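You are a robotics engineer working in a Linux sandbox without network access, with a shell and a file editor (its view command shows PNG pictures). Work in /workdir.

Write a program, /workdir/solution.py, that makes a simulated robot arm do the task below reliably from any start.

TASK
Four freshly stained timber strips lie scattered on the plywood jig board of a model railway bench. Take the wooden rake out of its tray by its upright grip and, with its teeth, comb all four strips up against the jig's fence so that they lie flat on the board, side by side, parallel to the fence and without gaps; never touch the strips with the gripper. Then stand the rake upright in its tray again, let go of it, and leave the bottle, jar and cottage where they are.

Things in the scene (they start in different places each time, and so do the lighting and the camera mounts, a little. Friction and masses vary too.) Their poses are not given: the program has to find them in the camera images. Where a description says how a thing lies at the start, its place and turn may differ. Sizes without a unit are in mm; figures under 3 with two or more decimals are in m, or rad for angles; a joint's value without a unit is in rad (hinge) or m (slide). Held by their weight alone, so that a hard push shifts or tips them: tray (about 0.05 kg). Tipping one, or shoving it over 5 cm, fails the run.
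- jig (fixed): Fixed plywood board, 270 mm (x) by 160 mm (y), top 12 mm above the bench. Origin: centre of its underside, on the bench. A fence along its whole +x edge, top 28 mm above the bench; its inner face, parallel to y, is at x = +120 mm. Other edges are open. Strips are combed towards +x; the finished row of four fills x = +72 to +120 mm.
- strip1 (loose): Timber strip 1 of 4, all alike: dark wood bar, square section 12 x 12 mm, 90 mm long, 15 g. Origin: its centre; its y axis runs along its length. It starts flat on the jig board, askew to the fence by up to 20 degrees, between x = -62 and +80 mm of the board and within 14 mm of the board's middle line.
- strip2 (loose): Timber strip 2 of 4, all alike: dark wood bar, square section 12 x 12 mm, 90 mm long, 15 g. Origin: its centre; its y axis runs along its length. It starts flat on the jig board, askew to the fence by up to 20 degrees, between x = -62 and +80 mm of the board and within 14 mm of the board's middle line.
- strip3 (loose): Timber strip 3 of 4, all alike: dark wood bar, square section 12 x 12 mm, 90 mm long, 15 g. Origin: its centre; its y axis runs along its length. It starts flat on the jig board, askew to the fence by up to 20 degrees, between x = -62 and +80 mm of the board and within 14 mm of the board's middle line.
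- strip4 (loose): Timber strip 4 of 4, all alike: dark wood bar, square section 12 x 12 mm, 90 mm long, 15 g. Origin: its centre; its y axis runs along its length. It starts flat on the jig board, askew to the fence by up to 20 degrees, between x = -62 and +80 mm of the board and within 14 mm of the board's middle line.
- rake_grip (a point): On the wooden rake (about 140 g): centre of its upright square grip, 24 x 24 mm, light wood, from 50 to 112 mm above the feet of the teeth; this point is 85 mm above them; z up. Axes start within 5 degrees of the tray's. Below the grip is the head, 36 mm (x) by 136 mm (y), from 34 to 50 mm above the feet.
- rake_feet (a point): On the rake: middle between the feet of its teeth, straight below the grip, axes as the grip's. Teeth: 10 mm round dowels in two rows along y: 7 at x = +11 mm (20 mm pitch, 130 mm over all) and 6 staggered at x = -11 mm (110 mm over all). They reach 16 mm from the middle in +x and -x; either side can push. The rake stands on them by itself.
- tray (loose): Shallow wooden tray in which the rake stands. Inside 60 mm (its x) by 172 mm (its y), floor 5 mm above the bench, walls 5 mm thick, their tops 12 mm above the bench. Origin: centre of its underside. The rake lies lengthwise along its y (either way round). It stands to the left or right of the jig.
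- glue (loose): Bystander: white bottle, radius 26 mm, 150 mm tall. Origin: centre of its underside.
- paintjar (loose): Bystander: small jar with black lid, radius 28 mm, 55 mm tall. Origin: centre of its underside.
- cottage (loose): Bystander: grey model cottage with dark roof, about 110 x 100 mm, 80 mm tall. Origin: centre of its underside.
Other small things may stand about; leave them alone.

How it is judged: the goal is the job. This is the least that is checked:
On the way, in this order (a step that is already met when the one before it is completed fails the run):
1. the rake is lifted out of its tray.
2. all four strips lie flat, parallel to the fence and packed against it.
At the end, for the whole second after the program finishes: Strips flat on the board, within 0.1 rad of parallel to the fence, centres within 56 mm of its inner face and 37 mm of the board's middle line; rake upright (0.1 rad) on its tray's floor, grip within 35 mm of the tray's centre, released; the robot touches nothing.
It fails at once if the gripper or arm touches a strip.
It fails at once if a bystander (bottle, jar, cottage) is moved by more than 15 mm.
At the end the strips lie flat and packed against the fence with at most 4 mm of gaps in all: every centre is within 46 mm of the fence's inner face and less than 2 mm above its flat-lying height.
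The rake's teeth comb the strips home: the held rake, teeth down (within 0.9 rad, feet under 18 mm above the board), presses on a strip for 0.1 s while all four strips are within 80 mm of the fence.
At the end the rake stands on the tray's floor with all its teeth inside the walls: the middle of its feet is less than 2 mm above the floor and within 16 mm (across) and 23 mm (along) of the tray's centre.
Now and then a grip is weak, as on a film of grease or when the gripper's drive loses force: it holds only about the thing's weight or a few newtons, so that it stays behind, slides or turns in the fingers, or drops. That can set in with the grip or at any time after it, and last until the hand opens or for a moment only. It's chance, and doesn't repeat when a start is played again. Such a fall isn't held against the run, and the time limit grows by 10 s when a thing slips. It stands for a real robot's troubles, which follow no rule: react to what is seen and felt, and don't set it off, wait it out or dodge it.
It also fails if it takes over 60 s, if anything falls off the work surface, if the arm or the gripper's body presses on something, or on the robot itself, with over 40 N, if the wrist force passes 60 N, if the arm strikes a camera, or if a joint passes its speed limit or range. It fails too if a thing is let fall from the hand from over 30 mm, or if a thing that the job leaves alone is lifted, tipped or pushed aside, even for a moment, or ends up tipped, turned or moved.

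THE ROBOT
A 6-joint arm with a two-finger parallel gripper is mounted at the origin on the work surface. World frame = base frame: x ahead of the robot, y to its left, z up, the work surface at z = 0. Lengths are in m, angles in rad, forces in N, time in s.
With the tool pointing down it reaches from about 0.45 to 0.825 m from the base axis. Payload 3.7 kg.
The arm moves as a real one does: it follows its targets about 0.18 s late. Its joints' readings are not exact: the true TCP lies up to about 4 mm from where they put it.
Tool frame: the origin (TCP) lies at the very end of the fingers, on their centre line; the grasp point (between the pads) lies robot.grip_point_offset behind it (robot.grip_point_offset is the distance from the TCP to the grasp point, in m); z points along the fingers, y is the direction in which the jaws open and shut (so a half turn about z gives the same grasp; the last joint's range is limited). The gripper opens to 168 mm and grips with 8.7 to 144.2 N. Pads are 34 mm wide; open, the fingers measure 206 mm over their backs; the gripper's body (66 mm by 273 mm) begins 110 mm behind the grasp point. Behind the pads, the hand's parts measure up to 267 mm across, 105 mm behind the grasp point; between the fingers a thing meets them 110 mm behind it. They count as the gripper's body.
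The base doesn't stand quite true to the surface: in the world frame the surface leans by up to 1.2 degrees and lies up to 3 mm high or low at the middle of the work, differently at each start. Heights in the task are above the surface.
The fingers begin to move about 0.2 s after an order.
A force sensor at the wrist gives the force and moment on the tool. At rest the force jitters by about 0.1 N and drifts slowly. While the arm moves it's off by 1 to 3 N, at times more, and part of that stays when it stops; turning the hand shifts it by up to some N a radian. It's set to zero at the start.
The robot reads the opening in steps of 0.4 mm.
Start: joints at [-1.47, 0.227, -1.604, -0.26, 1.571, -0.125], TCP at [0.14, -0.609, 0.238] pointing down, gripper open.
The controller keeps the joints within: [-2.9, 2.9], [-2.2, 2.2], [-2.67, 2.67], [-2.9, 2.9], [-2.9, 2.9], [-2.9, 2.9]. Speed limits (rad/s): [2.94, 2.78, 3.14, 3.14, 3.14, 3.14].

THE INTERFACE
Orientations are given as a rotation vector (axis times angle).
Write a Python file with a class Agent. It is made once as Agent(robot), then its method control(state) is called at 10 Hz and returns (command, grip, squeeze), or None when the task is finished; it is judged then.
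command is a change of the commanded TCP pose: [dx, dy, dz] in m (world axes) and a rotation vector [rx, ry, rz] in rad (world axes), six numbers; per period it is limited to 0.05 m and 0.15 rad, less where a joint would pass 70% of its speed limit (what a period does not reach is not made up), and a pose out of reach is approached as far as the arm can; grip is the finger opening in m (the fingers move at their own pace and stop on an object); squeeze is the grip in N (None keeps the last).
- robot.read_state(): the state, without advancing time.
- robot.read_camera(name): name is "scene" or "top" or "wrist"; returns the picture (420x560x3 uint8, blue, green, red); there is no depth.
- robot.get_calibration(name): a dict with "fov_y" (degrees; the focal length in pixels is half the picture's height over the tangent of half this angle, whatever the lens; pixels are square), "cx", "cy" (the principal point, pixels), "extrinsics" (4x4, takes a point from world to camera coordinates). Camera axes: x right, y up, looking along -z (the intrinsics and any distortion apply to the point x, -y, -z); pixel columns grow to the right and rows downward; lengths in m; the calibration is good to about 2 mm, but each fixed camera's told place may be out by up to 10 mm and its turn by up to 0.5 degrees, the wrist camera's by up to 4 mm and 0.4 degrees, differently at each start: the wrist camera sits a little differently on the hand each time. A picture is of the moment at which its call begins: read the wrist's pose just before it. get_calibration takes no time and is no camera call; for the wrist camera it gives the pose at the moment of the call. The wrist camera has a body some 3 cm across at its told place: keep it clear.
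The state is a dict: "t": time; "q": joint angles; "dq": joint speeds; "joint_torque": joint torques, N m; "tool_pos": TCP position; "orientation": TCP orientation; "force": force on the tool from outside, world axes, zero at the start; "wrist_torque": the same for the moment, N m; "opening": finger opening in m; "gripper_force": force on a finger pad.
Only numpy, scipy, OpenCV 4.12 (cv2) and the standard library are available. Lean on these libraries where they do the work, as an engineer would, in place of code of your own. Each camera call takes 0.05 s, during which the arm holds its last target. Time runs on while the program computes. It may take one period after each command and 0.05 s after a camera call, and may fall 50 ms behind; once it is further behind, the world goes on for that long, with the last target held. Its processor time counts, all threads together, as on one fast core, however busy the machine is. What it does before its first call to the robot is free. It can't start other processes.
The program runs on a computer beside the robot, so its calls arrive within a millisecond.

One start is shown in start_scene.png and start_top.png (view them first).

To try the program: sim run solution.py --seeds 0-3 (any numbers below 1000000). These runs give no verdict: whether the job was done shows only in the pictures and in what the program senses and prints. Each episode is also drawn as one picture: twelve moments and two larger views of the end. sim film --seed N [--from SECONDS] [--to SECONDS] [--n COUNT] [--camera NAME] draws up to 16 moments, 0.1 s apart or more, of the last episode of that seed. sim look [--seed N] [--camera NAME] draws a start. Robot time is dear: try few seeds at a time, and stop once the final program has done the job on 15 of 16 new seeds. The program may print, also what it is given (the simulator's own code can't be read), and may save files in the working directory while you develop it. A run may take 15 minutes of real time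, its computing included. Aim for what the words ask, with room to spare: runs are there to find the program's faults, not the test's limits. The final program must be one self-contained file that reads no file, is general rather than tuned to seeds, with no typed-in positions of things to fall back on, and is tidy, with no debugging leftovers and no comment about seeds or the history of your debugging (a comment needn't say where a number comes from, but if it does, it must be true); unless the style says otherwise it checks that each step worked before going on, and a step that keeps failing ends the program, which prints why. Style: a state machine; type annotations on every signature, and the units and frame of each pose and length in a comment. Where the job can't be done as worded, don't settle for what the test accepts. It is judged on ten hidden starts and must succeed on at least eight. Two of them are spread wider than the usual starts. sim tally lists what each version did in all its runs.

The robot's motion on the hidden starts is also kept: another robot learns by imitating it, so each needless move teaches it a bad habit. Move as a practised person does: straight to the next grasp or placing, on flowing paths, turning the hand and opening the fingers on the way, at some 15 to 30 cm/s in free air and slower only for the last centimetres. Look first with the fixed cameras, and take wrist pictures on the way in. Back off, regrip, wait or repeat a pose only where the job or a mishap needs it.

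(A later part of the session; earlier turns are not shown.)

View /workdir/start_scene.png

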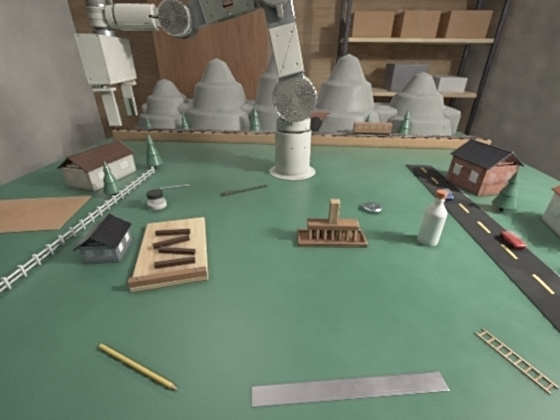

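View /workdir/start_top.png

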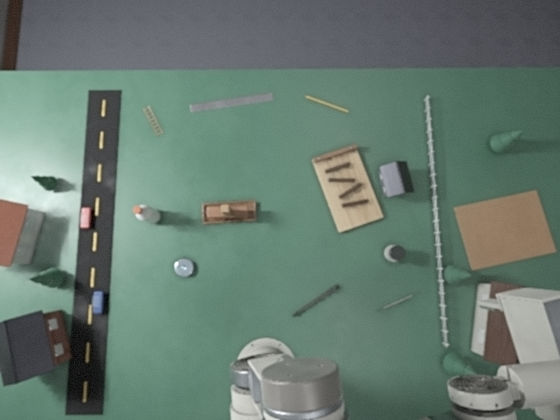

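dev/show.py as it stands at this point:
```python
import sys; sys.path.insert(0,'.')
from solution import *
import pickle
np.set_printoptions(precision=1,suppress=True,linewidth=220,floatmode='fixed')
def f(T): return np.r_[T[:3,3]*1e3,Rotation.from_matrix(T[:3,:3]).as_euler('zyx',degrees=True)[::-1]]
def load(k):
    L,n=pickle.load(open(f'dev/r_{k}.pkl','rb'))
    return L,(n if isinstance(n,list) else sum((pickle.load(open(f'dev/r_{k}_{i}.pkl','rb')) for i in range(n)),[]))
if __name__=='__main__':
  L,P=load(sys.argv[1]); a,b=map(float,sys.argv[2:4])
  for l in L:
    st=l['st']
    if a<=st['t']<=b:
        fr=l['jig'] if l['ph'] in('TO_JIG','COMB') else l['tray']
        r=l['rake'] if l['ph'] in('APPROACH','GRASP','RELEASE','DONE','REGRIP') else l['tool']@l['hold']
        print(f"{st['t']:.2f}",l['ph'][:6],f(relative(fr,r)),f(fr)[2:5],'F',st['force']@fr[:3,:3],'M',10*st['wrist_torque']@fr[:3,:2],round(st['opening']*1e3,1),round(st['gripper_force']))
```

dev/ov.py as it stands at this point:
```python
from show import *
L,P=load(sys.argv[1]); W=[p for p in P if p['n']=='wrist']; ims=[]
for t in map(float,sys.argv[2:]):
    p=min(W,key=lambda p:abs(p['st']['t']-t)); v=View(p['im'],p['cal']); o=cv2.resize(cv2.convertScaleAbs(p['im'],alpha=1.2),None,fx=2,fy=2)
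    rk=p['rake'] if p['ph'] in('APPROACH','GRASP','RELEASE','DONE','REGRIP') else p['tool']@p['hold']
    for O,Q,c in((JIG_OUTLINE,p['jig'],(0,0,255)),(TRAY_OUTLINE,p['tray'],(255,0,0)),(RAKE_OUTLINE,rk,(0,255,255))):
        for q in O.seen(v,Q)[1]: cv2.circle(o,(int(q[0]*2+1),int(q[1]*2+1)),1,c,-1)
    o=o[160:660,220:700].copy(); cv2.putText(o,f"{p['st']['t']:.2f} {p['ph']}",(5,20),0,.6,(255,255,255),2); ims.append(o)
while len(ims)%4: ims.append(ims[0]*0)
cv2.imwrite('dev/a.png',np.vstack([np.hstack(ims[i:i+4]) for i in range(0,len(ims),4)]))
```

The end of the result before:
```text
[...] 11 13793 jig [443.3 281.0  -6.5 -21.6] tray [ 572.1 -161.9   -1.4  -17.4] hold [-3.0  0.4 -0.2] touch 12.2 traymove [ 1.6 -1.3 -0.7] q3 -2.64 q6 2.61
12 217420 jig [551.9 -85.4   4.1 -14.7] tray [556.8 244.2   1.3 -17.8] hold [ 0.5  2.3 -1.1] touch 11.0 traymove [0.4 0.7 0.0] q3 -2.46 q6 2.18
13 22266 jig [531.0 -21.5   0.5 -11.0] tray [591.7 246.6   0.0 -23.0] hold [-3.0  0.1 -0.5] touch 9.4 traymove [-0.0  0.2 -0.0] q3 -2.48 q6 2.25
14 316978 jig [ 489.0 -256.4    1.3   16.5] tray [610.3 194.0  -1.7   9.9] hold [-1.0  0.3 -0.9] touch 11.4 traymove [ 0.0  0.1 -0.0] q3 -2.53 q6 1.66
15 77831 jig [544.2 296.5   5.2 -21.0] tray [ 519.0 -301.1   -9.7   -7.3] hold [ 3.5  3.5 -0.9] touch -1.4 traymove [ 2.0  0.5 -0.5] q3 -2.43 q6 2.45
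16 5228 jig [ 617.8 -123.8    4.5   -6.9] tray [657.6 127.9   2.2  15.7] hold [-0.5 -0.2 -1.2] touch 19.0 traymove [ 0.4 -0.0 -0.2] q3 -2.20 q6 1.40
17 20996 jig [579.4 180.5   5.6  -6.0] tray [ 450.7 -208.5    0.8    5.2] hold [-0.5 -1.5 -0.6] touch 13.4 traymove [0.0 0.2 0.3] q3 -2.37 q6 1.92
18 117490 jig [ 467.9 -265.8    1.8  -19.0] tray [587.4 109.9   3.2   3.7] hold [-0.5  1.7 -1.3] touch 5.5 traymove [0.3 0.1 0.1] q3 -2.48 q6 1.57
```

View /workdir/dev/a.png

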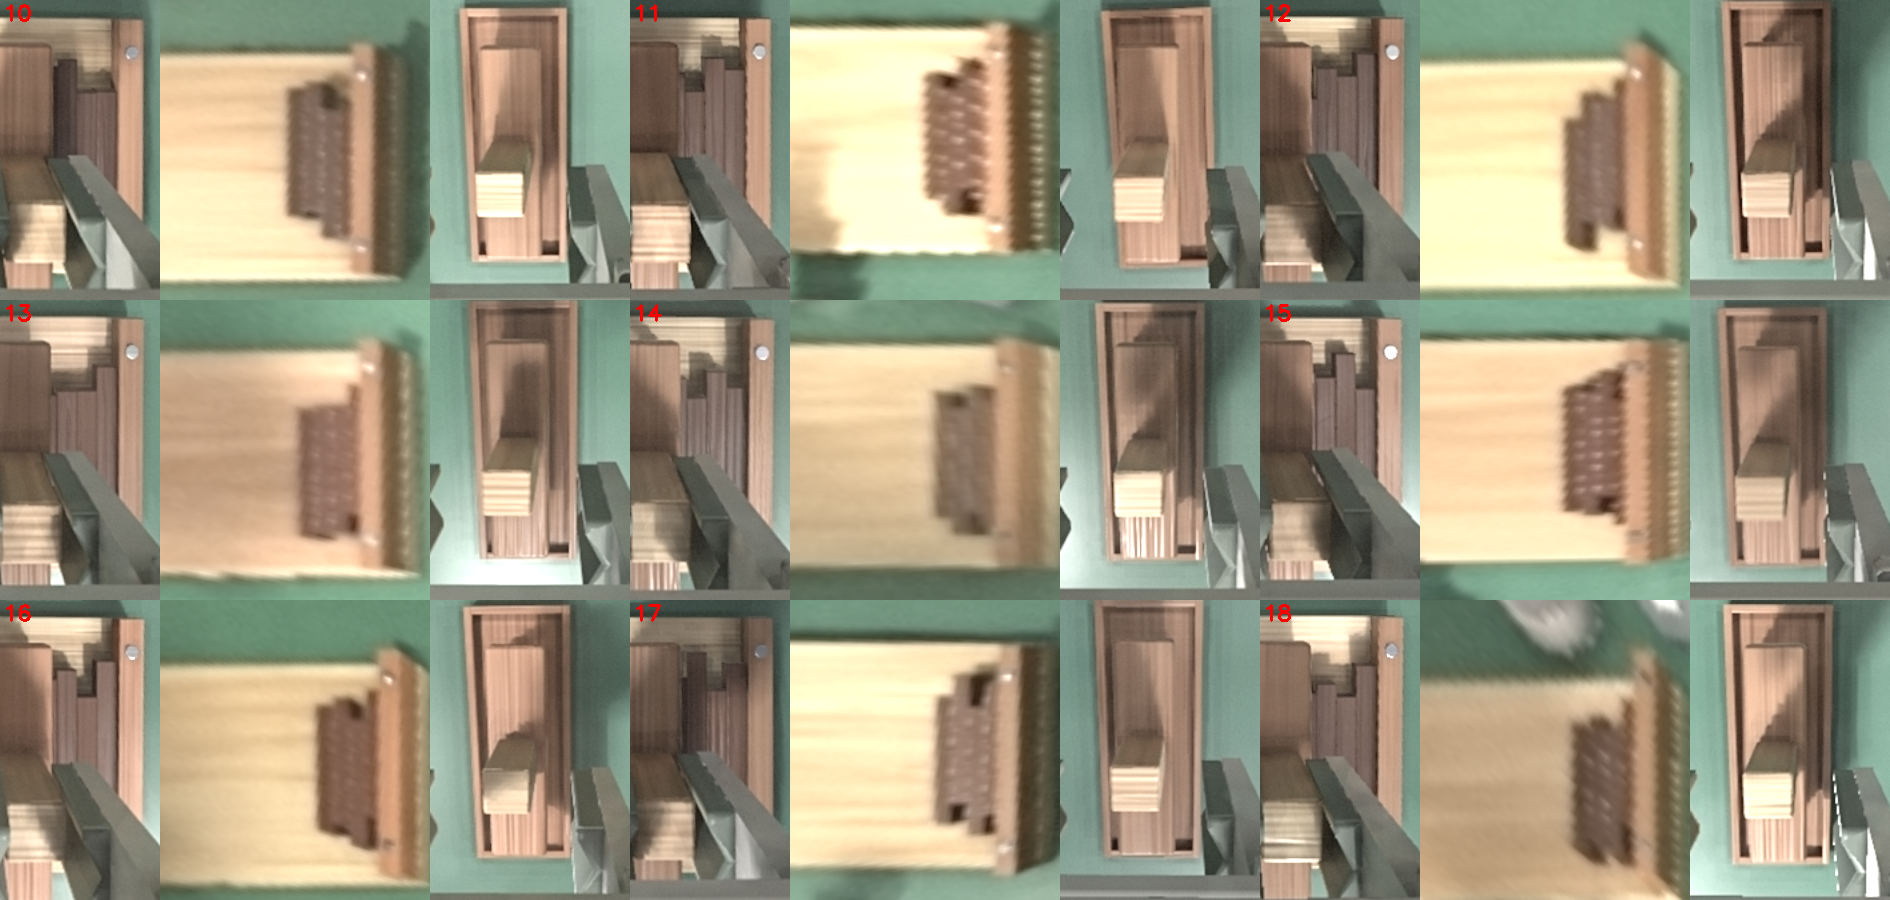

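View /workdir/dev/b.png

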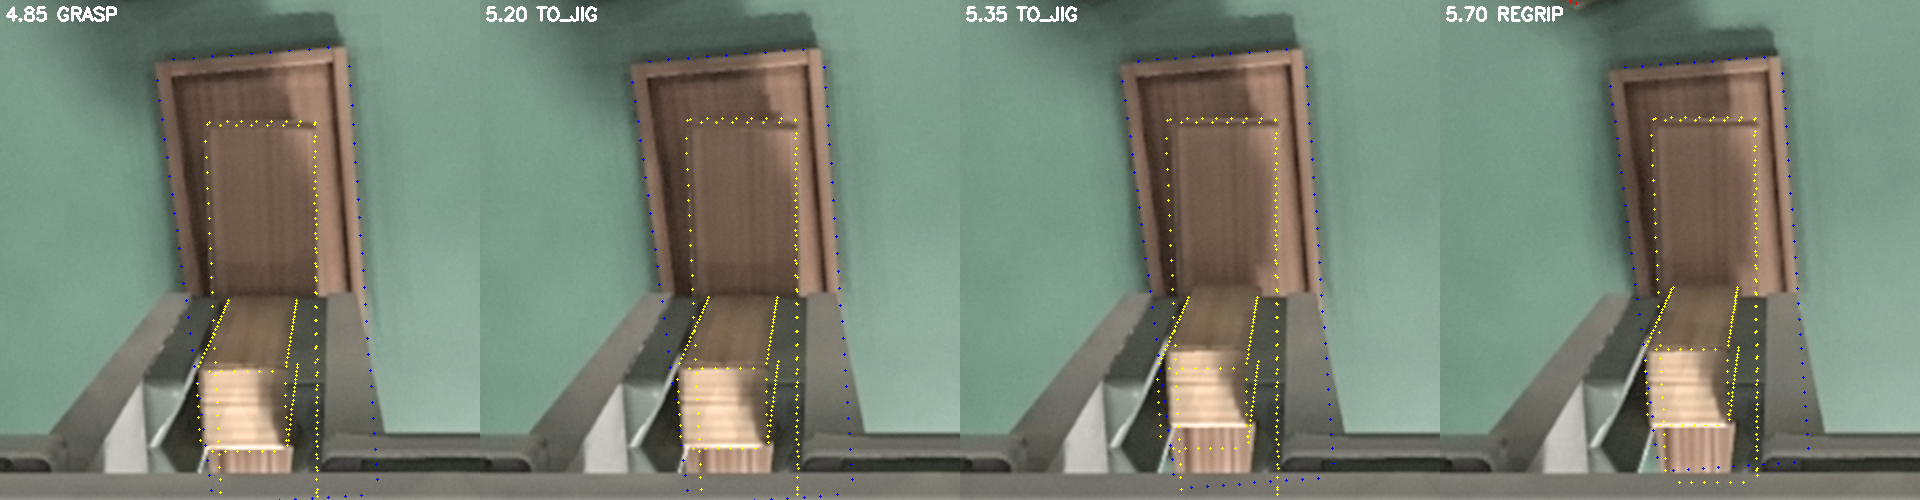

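```bash
cd /workdir; cat > dev/t9.py <<'E'
from show import *
for k in (13793,77831,5228,117490,22266):
  L,P=load(k); print(k); 
  for ph,o in(('APPROACH','tray'),('TO_JIG','jig'),('COMB','jig')):
    Q=[l for l in L if l['ph']==ph and l['st']['t']<13]; 
    if Q:
      A=np.array([f(l[o]) for l in Q]); A=A[np.r_[True,abs(np.diff(A,axis=0)).sum(1)>0]][-12:]; print(' ',ph,o,'z',A[:,2],'x',A[-1,0].round(1),'tilt',A[-1,3:5])
  c=[l for l in L if l['ph']=='COMB']; r=[l for l in L if l['ph']=='RELEASE'][0]
  print('  touch in final jig',f(relative(c[-1]['jig'],c[-1]['touch']@c[-1]['hold']))[:3],'tray touch',f(relative(r['tray'],r['tool']@r['hold']))[:3])
E
python3 dev/t9.py; python3 dev/show.py 5228 6.6 8.2 | cut -c1-135;  python3 dev/show.py 13793 7 10 | cut -c1-140 | awk 'NR%3==0'; python3 dev/show.py 13793 17.5 23 | cut -c1-140 | awk 'NR%2==0';  python3 dev/ov.py 77831 3.0 7.5 9.9 11; cp dev/a.png dev/b.png;  python3 dev/ov.py 13793 7.9 17.7 18.6 19 20.3 21.2 22.4 22.7; python3 -c "
import cv2,numpy as np; cv2.imwrite('dev/a.png',np.vstack([cv2.imread('dev/b.png'),cv2.imread('dev/a.png')]))"
```

View /workdir/dev/a.png

```text
13793
  APPROACH tray z [ 0.0 -3.9 -2.8 -3.8 -3.2 -2.6 -5.1 -5.3 -5.4 -5.4] x 570.9 tilt [-0.5  0.1]
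  TO_JIG jig z [ 0.0  0.3 -0.0  2.0  3.4  3.8] x 442.1 tilt [-0.0  0.0]
  touch in final jig [-137.9    1.2   12.3] tray touch [ 1.5  0.2 15.9]
77831
  APPROACH tray z [ 0.0 -5.7 -2.4 -1.9 -1.2 -0.9 -2.5 -3.0 -3.6 -3.6] x 517.0 tilt [-0.1  0.1]
  TO_JIG jig z [ 0.0 -0.0 11.7] x 543.1 tilt [-0.1  0.1]
  COMB jig z [19.2 19.2 16.9 11.3  4.5  4.1  4.1  4.0  4.0  4.1] x 543.9 tilt [ 0.0 -0.4]
  touch in final jig [-109.0    1.3   14.3] tray touch [ 0.9 -0.4 11.1]
5228
  APPROACH tray z [ 0.0 -4.6  0.0  3.5  3.9  3.7  3.8  4.0  3.9  3.7] x 657.3 tilt [-0.5  0.1]
  TO_JIG jig z [5.8 5.8 5.7 5.4 5.1 5.1 5.3 5.5 5.4 5.2] x 617.0 tilt [-0.1  0.3]
  COMB jig z [5.2 5.1 5.1 5.1 5.1 4.9 4.6 4.4 4.3 4.2 4.0] x 617.7 tilt [-0.2  0.1]
  touch in final jig [-109.7   -0.1   20.6] tray touch [ 2.0 -2.6 12.9]
117490
  APPROACH tray z [ 0.0 -0.3  5.1  7.9  7.9  5.8  4.8  4.8  4.6  4.6] x 587.1 tilt [-0.8 -0.2]
  TO_JIG jig z [3.2 3.2 3.2 3.1 3.1 3.2 3.1 2.9 3.3 4.4] x 465.6 tilt [-0.4  0.9]
  COMB jig z [5.1 5.2 4.8 4.4 4.3 3.3 2.8 2.8 2.8 2.9] x 467.5 tilt [ 0.9 -1.7]
  touch in final jig [-110.0   -3.9   11.7] tray touch [ 0.3 -0.8  5.8]
22266
  APPROACH tray z [ 0.0 -1.0 -1.3 -0.2 -0.9 -0.4 -0.2 -0.2 -0.0  0.0] x 591.6 tilt [-0.6  0.3]
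  TO_JIG jig z [2.3 2.4 2.6 2.5 2.3 1.9 1.5 1.5 1.7 1.7 1.7] x 530.4 tilt [0.2 0.9]
  COMB jig z [1.7 1.5 1.5 1.4 0.9 0.4 0.3 0.4 0.4 0.5] x 530.7 tilt [0.3 0.4]
  touch in final jig [-104.9   -0.5   11.4] tray touch [ 0.3 -0.1  5.0]
6.70 TO_JIG [-94.2 115.0  39.3  -0.4  -0.0  11.1] [ 5.1 -0.3  0.4] F [-1.9  0.9 -1.6] M [1.6 1.0] 23.9 28
6.85 TO_JIG [-101.6   83.4   38.9   -0.3   -0.0    8.1] [ 5.3 -0.3  0.4] F [-0.3  0.3 -1.4] M [1.2 0.8] 23.9 28
7.00 TO_JIG [-105.8   51.4   38.1   -0.2    0.1    5.0] [ 5.5 -0.4  0.4] F [ 0.1  0.1 -1.6] M [-0.1  0.4] 23.9 28
7.15 TO_JIG [-108.7   23.3   37.7   -0.3    0.1    2.1] [ 5.4 -0.3  0.3] F [-0.7 -0.5 -1.8] M [-1.2  0.5] 23.9 28
7.30 TO_JIG [-109.7    6.0   36.7   -0.4   -0.1    0.5] [ 5.2 -0.1  0.3] F [-0.7 -2.0 -0.2] M [-1.7  0.5] 23.9 28
7.45 TO_JIG [-110.9    1.1   29.2   -0.3   -0.1    0.1] [ 5.2 -0.1  0.3] F [-1.4 -1.1 -1.0] M [-0.1  1.0] 23.9 28
7.60 TO_JIG [-112.2    0.8   19.4   -0.1    0.2    0.1] [ 5.2 -0.1  0.3] F [-1.2 -1.3 -1.2] M [0.2 0.9] 23.9 28
7.70 COMB [-109.0    0.3   19.0   -0.2   -0.3    0.1] [ 5.2 -0.0  0.4] F [-8.7  2.6 30.9] M [ 5.9 28.4] 23.9 28
7.85 COMB [-107.4    0.1   18.9   -0.2   -0.5    0.1] [ 5.2 -0.0  0.4] F [-12.4   4.9  38.3] M [12.5 38.2] 23.9 28
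8.00 COMB [-108.9    0.5   19.3   -0.1    0.0    0.1] [ 5.2 -0.0  0.4] F [-2.6  0.0 -2.5] M [0.6 3.2] 23.9 28
8.15 COMB [-98.2  -0.4  22.5  -0.2  -0.1   0.0] [5.1 0.0 0.4] F [-2.6 -0.5 -0.6] M [-0.2  1.9] 23.9 28
7.30 TO_JIG [-96.9 -64.2  36.2  -0.2   0.0   1.5] [ 0.0 -0.0  0.0] F [-0.8 -2.0 -2.2] M [-0.9  0.8] 23.9 28
7.75 TO_JIG [-105.7   -6.3   28.9   -0.0   -0.0    0.4] [ 2.0 -0.0  0.0] F [0.2 1.3 0.4] M [ 2.1 -0.2] 23.9 28
8.15 TO_JIG [-102.9    0.3   17.0    0.0   -0.1    0.0] [ 2.0 -0.0  0.0] F [ 0.2 -0.1 -1.0] M [-0.2  0.2] 23.9 28
8.45 TO_JIG [-102.9   -0.1   14.0   -0.0   -0.0    0.0] [ 2.0 -0.0  0.0] F [-0.8 -0.5 -1.1] M [-0.2  0.1] 23.9 28
8.75 TO_JIG [-102.9   -0.2   11.3   -0.1    0.0    0.0] [ 2.0 -0.0  0.0] F [-0.8 -0.3 -1.2] M [-0.2  0.3] 23.9 28
9.05 TO_JIG [-102.9   -0.2    8.9   -0.1    0.0   -0.0] [ 2.0 -0.0  0.0] F [-0.5 -0.5 -0.7] M [-0.2  0.2] 23.9 28
9.35 TO_JIG [-102.9   -0.2    6.5   -0.1    0.0   -0.0] [ 2.0 -0.0  0.0] F [-0.2  0.1 -0.9] M [-0.2  0.2] 23.9 28
9.65 TO_JIG [-103.0   -0.2    4.1   -0.1    0.0   -0.0] [ 2.0 -0.0  0.0] F [-0.1  0.2 -0.8] M [-0.3  0.1] 23.9 28
9.95 REGRIP [-359.6  389.0   24.4   -0.3   -0.6   -4.2] [-8.0  0.3  0.7] F [-1.1 -0.4 -0.4] M [-0.1  0.1] 23.9 28
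17.74 TO_TRA [-196.4  380.1   26.7   -0.6   -1.4   -4.5] [-8.0  0.3  0.7] F [-5.5  0.4 -0.2] M [ 1.7 20.7] 23.9 28
18.04 TO_TRA [-199.0  379.5   30.5   -0.7   -1.5   -4.5] [-8.0  0.3  0.7] F [-0.2  0.2 -1.6] M [1.1 1.8] 23.9 28
18.34 TO_TRA [-205.0  361.1   34.6   -0.8   -1.4   -4.1] [-8.0  0.3  0.7] F [-0.2  2.0 -0.9] M [3.2 0.9] 23.9 28
18.64 REGRIP [-204.4  334.4   34.4   -0.7   -1.3   -3.9] [-8.0  0.3  0.7] F [-5.0  0.3 -0.8] M [ 2.1 10.8] 23.9 28
18.89 REGRIP [-204.4  334.4   34.4   -0.7   -1.3   -3.9] [-8.0  0.3  0.7] F [ 0.9 -1.9  0.1] M [-2.3 -0.4] 23.9 28
19.14 REGRIP [-193.0  283.0   17.7   10.8   -3.0   -7.3] [-8.0  0.3  0.7] F [-0.5 -0.1 -1.0] M [-0.0  0.5] 23.9 28
19.34 REGRIP [-193.0  283.0   17.7   10.8   -3.0   -7.3] [-8.0  0.3  0.7] F [-0.2  0.1 -0.9] M [0.1 0.3] 23.9 28
19.54 REGRIP [-193.0  283.0   17.7   10.8   -3.0   -7.3] [-8.0  0.3  0.7] F [-0.5 -0.2 -0.9] M [-0.0  0.4] 23.9 28
19.74 REGRIP [-193.0  283.0   17.7   10.8   -3.0   -7.3] [-8.0  0.3  0.7] F [-0.0 -0.4 -1.2] M [0.0 0.4] 23.9 28
19.94 REGRIP [-193.0  283.0   17.7   10.8   -3.0   -7.3] [-8.0  0.3  0.7] F [ 0.1 -0.4 -1.0] M [0.1 0.4] 23.9 28
20.14 REGRIP [-193.0  283.0   17.7   10.8   -3.0   -7.3] [-8.0  0.3  0.7] F [-0.2 -0.3 -0.7] M [-0.0  0.4] 23.9 28
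20.39 REGRIP [-196.5  282.0   11.5   10.7   -6.0   -3.4] [-8.0  0.3  0.7] F [-0.4  0.0 -0.3] M [0.2 0.7] 39.6 0
20.79 REGRIP [-196.3  281.7   10.9   10.3   -6.3   -3.8] [-8.0  0.3  0.7] F [-0.7  0.5  0.5] M [-0.0  0.5] 40.0 0
21.09 REGRIP [-197.2  280.4    9.9    9.4   -5.9   -3.7] [-8.0  0.3  0.7] F [-0.6 -1.0 -0.8] M [-4.6  0.8] 40.0 0
21.34 GRASP [-197.2  280.4    9.9    9.4   -5.9   -3.7] [-8.0  0.3  0.7] F [-0.4 -1.0 -0.3] M [-4.8  0.7] 40.0 0
21.54 GRASP [-197.2  280.4    9.9    9.4   -5.9   -3.7] [-8.0  0.3  0.7] F [-0.3 -0.2 -0.0] M [-4.7  0.6] 30.3 0
21.74 TO_JIG [ 56.4 -96.0  10.6  10.0   0.7   0.6] [-6.9 -0.5 -0.6] F [-0.9  0.4  3.0] M [-1.8  0.7] 23.9 28
22.09 TO_JIG [ 54.1 -97.4  10.7   9.8   1.1   0.5] [-6.9 -0.5 -0.6] F [-0.4 -0.3 -2.6] M [-5.6  0.1] 23.9 17
22.39 TO_JIG [ 57.1 -93.6  33.4   9.6   0.5   0.4] [-6.9 -0.5 -0.6] F [ 0.1 -2.7 -0.4] M [-7.5 -0.5] 23.9 17
22.69 REGRIP [-208.3  298.4   36.5    8.0   -1.7   -4.0] [-8.0  0.3  0.7] F [-0.2 -2.5 -2.7] M [-4.3  0.9] 23.9 17
22.94 REGRIP [-208.3  298.4   36.5    8.0   -1.7   -4.0] [-8.0  0.3  0.7] F [-1.4  2.2 -0.9] M [1.2 2.0] 23.9 17
```

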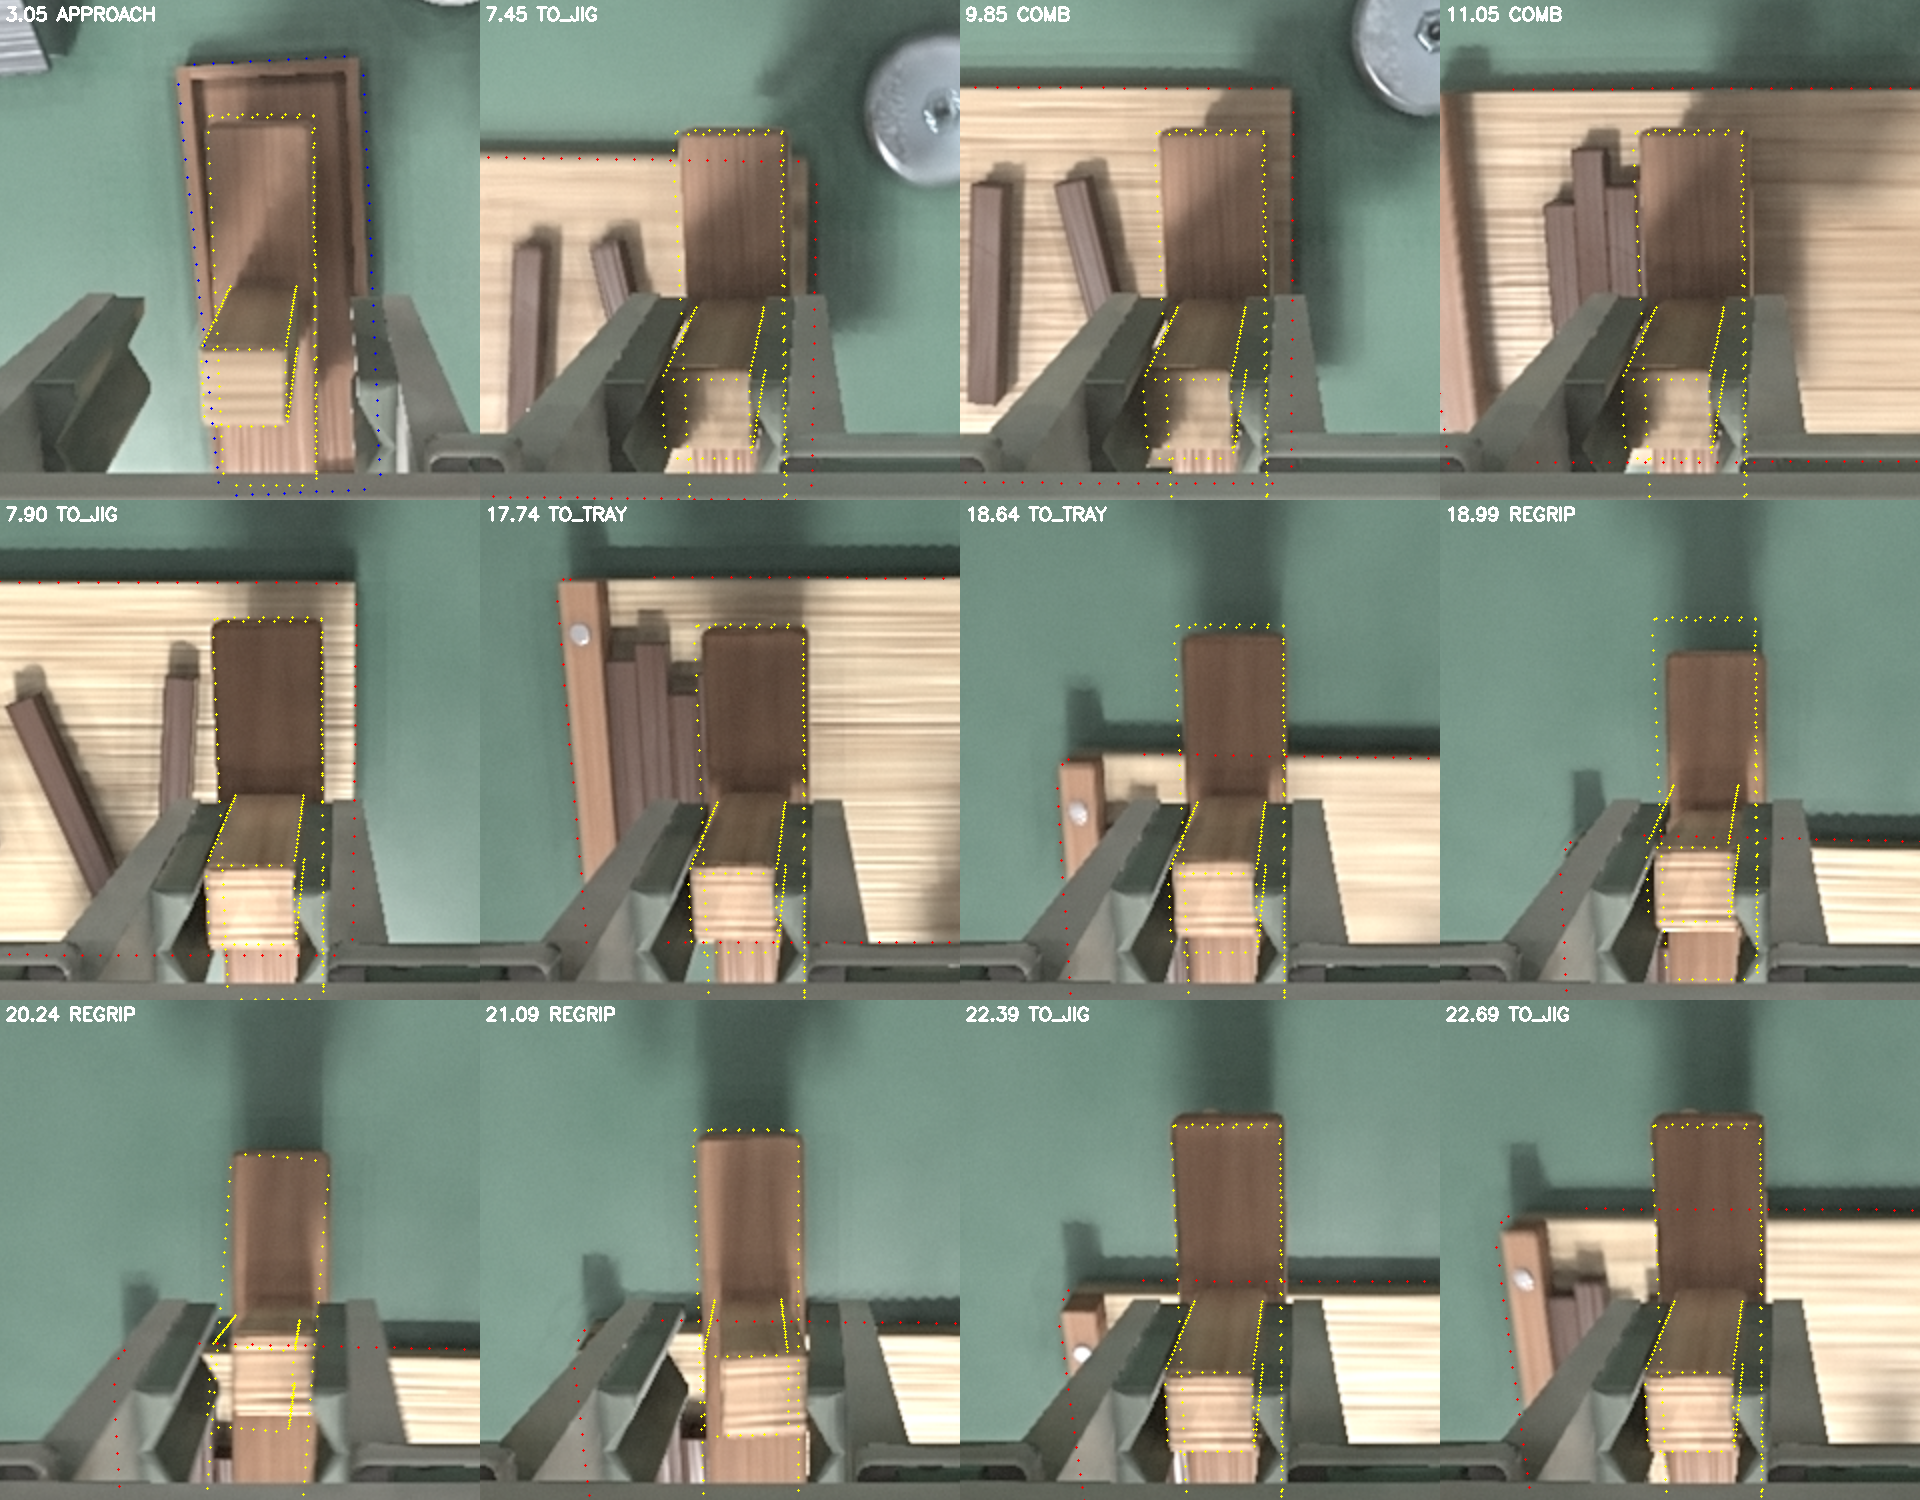

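```bash
cd /workdir; cat > dev/t10.py <<'E'
from show import *
ims=[]
for k in (77831,13793):
  L,P=load(k); J=[l for l in L if l['ph']=='COMB'][-1]['jig']
  Q=[p for p in P if p['n']=='wrist' and p['ph'] in('TO_JIG','COMB') and 6.9<p['st']['t']<10.2]
  for i,p in enumerate(Q):
    v=View(p['im'],p['cal']); v.hide(p['tool'],hand_boxes(p['st']['opening'])); v.hide(p['tool']@p['hold'],[q*[1.2,1.05,1] for q in(HEAD,TEETH)])
    pts,px,n=JIG_OUTLINE.seen(v,J); e,ok=v.wood_edges(px,n,26); r=((e-px)*n).sum(1)[ok]; print(k,round(p['st']['t'],2),round(ok.mean(),2),r)
    if i in(2,len(Q)-2):
      o=(p['im']*(.6+.4*v.clear[...,None])).astype(np.uint8)
      for q in e[ok]: cv2.circle(o,tuple(q.astype(int)),2,(0,0,255),-1)
      ims.append(o[:,:480])
L,P=load(5228)
for p in [p for p in P if p['ph'] in('GRASP','TO_JIG')][:8]:
    m=RakeMatcher(View(p['im'],p['cal']),p['tool']@p['first'],.4,25); s=m.scores(p['tool']@p['first']@SEATED); print(p['st']['t'],f(SEATED[s.argmax()])[:3],s.max(),p['st']['gripper_force'])
cv2.imwrite('dev/b.png',np.hstack(ims))
E
python3 dev/t10.py; python3 dev/ov.py 5228 5.1 5.6 5.9 7.4; python3 -c "
import cv2,numpy as np; cv2.imwrite('dev/a.png',np.vstack([cv2.imread('dev/b.png'),cv2.imread('dev/a.png')]))"
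```

View /workdir/dev/a.png

```text
77831 7.0 0.13 [-4.4 -5.2 -5.6 -5.2 -5.4 -4.8 -5.1 -5.3 -5.4 -5.2 -5.0 -5.4 -5.8]
77831 7.15 0.17 [-4.3 -4.2 -4.8 -4.2 -4.0 -4.2 -4.1 -4.5 -4.5 -3.6 -4.5 -4.4 -4.7 -4.3 -4.1 -4.5 -4.4]
77831 7.3 0.24 [-3.3 -3.2 -3.6 -3.3 -4.3 -3.8 -3.9 -3.8 -4.0 -3.7 -3.6 -3.3 -3.4 -3.8 -3.7 -3.6 -3.2 -3.5 -3.5 -3.7 -3.5 -3.1  1.8  1.7]
77831 7.45 0.27 [-2.6 -2.8 -2.8 -2.8 -2.7 -2.9 -2.8 -2.6 -2.8 -2.7 -2.4 -2.4 -2.6 -2.7 -2.1 -2.0 -2.5 -2.3 -2.4 -2.9 -2.6  1.5  1.9  1.7  1.5  1.8  1.5]
77831 7.6 0.28 [-1.3 -1.3 -1.9 -1.4 -1.7 -1.7 -2.0 -1.5 -1.3 -1.8 -1.4 -1.7 -1.8 -1.8 -2.0 -1.9 -2.1 -2.0 -2.2 -1.6 -2.0 -1.8 -2.0 -1.9 -2.0 -2.0 -1.6 -1.9]
77831 7.75 0.36 [-0.6 -0.4 -0.6 -0.4 -0.6 -0.6 -0.7 -0.5 -0.5 -0.8 -0.8 -0.5 -0.6 -0.9 -0.9 -0.7 -0.9 -0.7 -1.0 -0.7 -0.8 -0.8 -1.0 -1.0 -1.0 -1.0 -0.8  0.8  0.7  0.7  0.5  0.7  0.5  0.8  0.8  1.1]
77831 7.9 0.36 [ 0.3  0.0 -0.2 -0.2 -0.3 -0.4 -0.1 -0.2 -0.3 -0.5 -0.5 -0.7 -0.4 -0.6 -0.5 -0.5 -0.6 -0.7 -0.6 -0.3 -0.6 -0.6 -0.6 -0.5 -0.6 -0.6 -0.7  1.1  0.9  0.7  0.9  1.0  0.9  1.1  0.9  1.1]
77831 9.55 0.35 [-0.3 -0.3 -0.1 -0.5 -0.1 -0.4 -0.5 -0.3 -0.3 -0.4 -0.5 -0.4 -0.6 -0.6 -0.5 -0.6 -0.6 -0.8 -0.7 -0.7 -0.6 -0.6 -0.5 -0.5 -0.8 -0.7  0.9  0.8  1.2  1.0  1.2  0.9  0.8  1.0  1.1]
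77831 9.7 0.36 [-0.0 -0.1 -0.2 -0.2 -0.1 -0.2 -0.3 -0.2 -0.3 -0.4 -0.6 -0.3 -0.6 -0.6 -0.4 -0.7 -0.6 -0.7 -0.8 -0.6 -0.6 -0.6 -0.7 -0.6 -0.8 -1.0 -0.8  0.8  0.9  0.6  1.0  0.8  1.2  0.9  0.9  0.9]
77831 9.85 0.36 [ 0.1 -0.0  0.0 -0.3 -0.2 -0.2 -0.2 -0.1 -0.3 -0.3 -0.1 -0.1 -0.4 -0.5 -0.5 -0.5 -0.4 -0.7 -0.7 -0.7 -0.5 -0.4 -0.7 -0.4 -0.7 -0.5 -0.8  0.5  0.5  0.2  0.5  0.6  0.9  0.7  0.9  0.9]
77831 10.0 0.37 [-0.1  0.1 -0.2 -0.0 -0.1 -0.3 -0.3 -0.5 -0.5 -0.4 -0.5 -0.5 -0.7 -0.7 -0.7 -0.8 -0.6 -0.7 -0.8 -0.8 -1.0 -0.8 -0.7 -0.7 -0.8 -0.9 -1.0 -0.9 -0.1 -0.1 -0.2 -0.2 -0.4 -0.3 -0.0 -0.1 -0.1]
77831 10.15 0.4 [ 0.1 -0.1 -0.0 -0.3 -0.1 -0.2  0.0 -0.2 -0.3 -0.5 -0.3 -0.3 -0.3 -0.4 -0.2 -0.5 -0.5 -0.4 -0.5 -0.3 -0.5 -0.4 -0.4 -0.5 -0.3 -0.3 -0.4 -0.5 -0.6 -0.4 -0.0  0.1 -0.3 -0.3  0.0  0.3  1.0  0.8  0.1  0.4]
13793 7.0 0.13 [-2.9 -2.7 -3.3 -2.8 -3.3 -2.9 -2.4 -3.3 -3.2 -3.5 -6.1 -5.0 -4.4]
13793 7.15 0.14 [-2.5 -1.9 -2.6 -2.6 -2.8 -2.6 -2.0 -2.5 -2.6 -2.7 -2.4 -2.8 -2.9 -3.0]
13793 7.3 0.24 [-2.7 -2.6 -2.5 -2.7 -2.6 -2.5 -2.5 -2.6 -2.3 -2.5 -2.4 -2.7 -2.7 -2.3 -2.3 -2.2 -2.5 -2.4 -2.2 -2.3 -3.0 -2.5 -2.3  3.1]
13793 7.45 0.26 [-2.0 -1.9 -1.8 -1.8 -2.2 -2.0 -2.1 -1.7 -1.9 -1.9 -2.3 -2.0 -2.1 -1.7 -1.8 -2.0 -1.8 -2.1 -2.1 -2.3 -1.9 -1.8  2.7  2.7  2.6  2.7]
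13793 7.6 0.29 [-1.5 -1.3 -1.4 -1.6 -1.6 -1.6 -1.5 -1.9 -1.6 -1.6 -1.5 -1.3 -1.4 -1.4 -1.3 -1.9 -1.8 -1.7 -1.7 -1.9 -1.8 -1.4  2.0  1.7  1.8  2.0  2.1  2.1  2.3]
13793 7.75 0.39 [-0.8 -0.9 -1.0 -1.0 -1.0 -0.9 -0.8 -0.7 -0.7 -0.6 -0.7 -0.7 -0.7 -0.7 -1.1 -1.1 -1.0 -1.1 -1.2 -0.8 -0.8 -0.8 -0.9 -1.0 -1.0 -1.2 -1.4 -1.3 -1.4 -1.4  1.8  1.4  1.6  1.6  1.7  1.8  1.8  2.0  2.1]
13793 7.9 0.38 [-0.3 -0.4 -0.4 -0.4 -0.3 -0.4 -0.7 -0.6 -0.5 -0.1 -0.4 -0.2 -0.3 -0.4 -0.4 -0.4 -0.4 -0.4 -0.2 -0.2 -0.3 -0.3 -0.2 -0.3 -0.4 -0.5 -0.4 -0.4 -0.6  1.5  1.5  1.7  1.6  1.7  1.8  1.9  2.0  2.1]
5.15 [ 1.0  2.0 -4.5] 0.752086 27.9426509141922
5.2 [ 1.0  2.0 -4.5] 0.7534395 27.941934764385223
5.35 [ 1.0  1.0 -4.5] 0.7418612 3.2804186269640923
5.5 [ 0.5  1.0 -4.5] 0.7381752 3.1873227283358574
5.65 [ 0.0 -1.0 -4.5] 0.71512634 27.999822199344635
5.8 [-1.5  0.0 -4.5] 0.7274347 27.99926608800888
5.95 [-1.5 -1.0 -3.0] 0.7300005 27.998962998390198
6.1 [-1.5 -1.0 -4.5] 0.7914546 27.99837291240692
```

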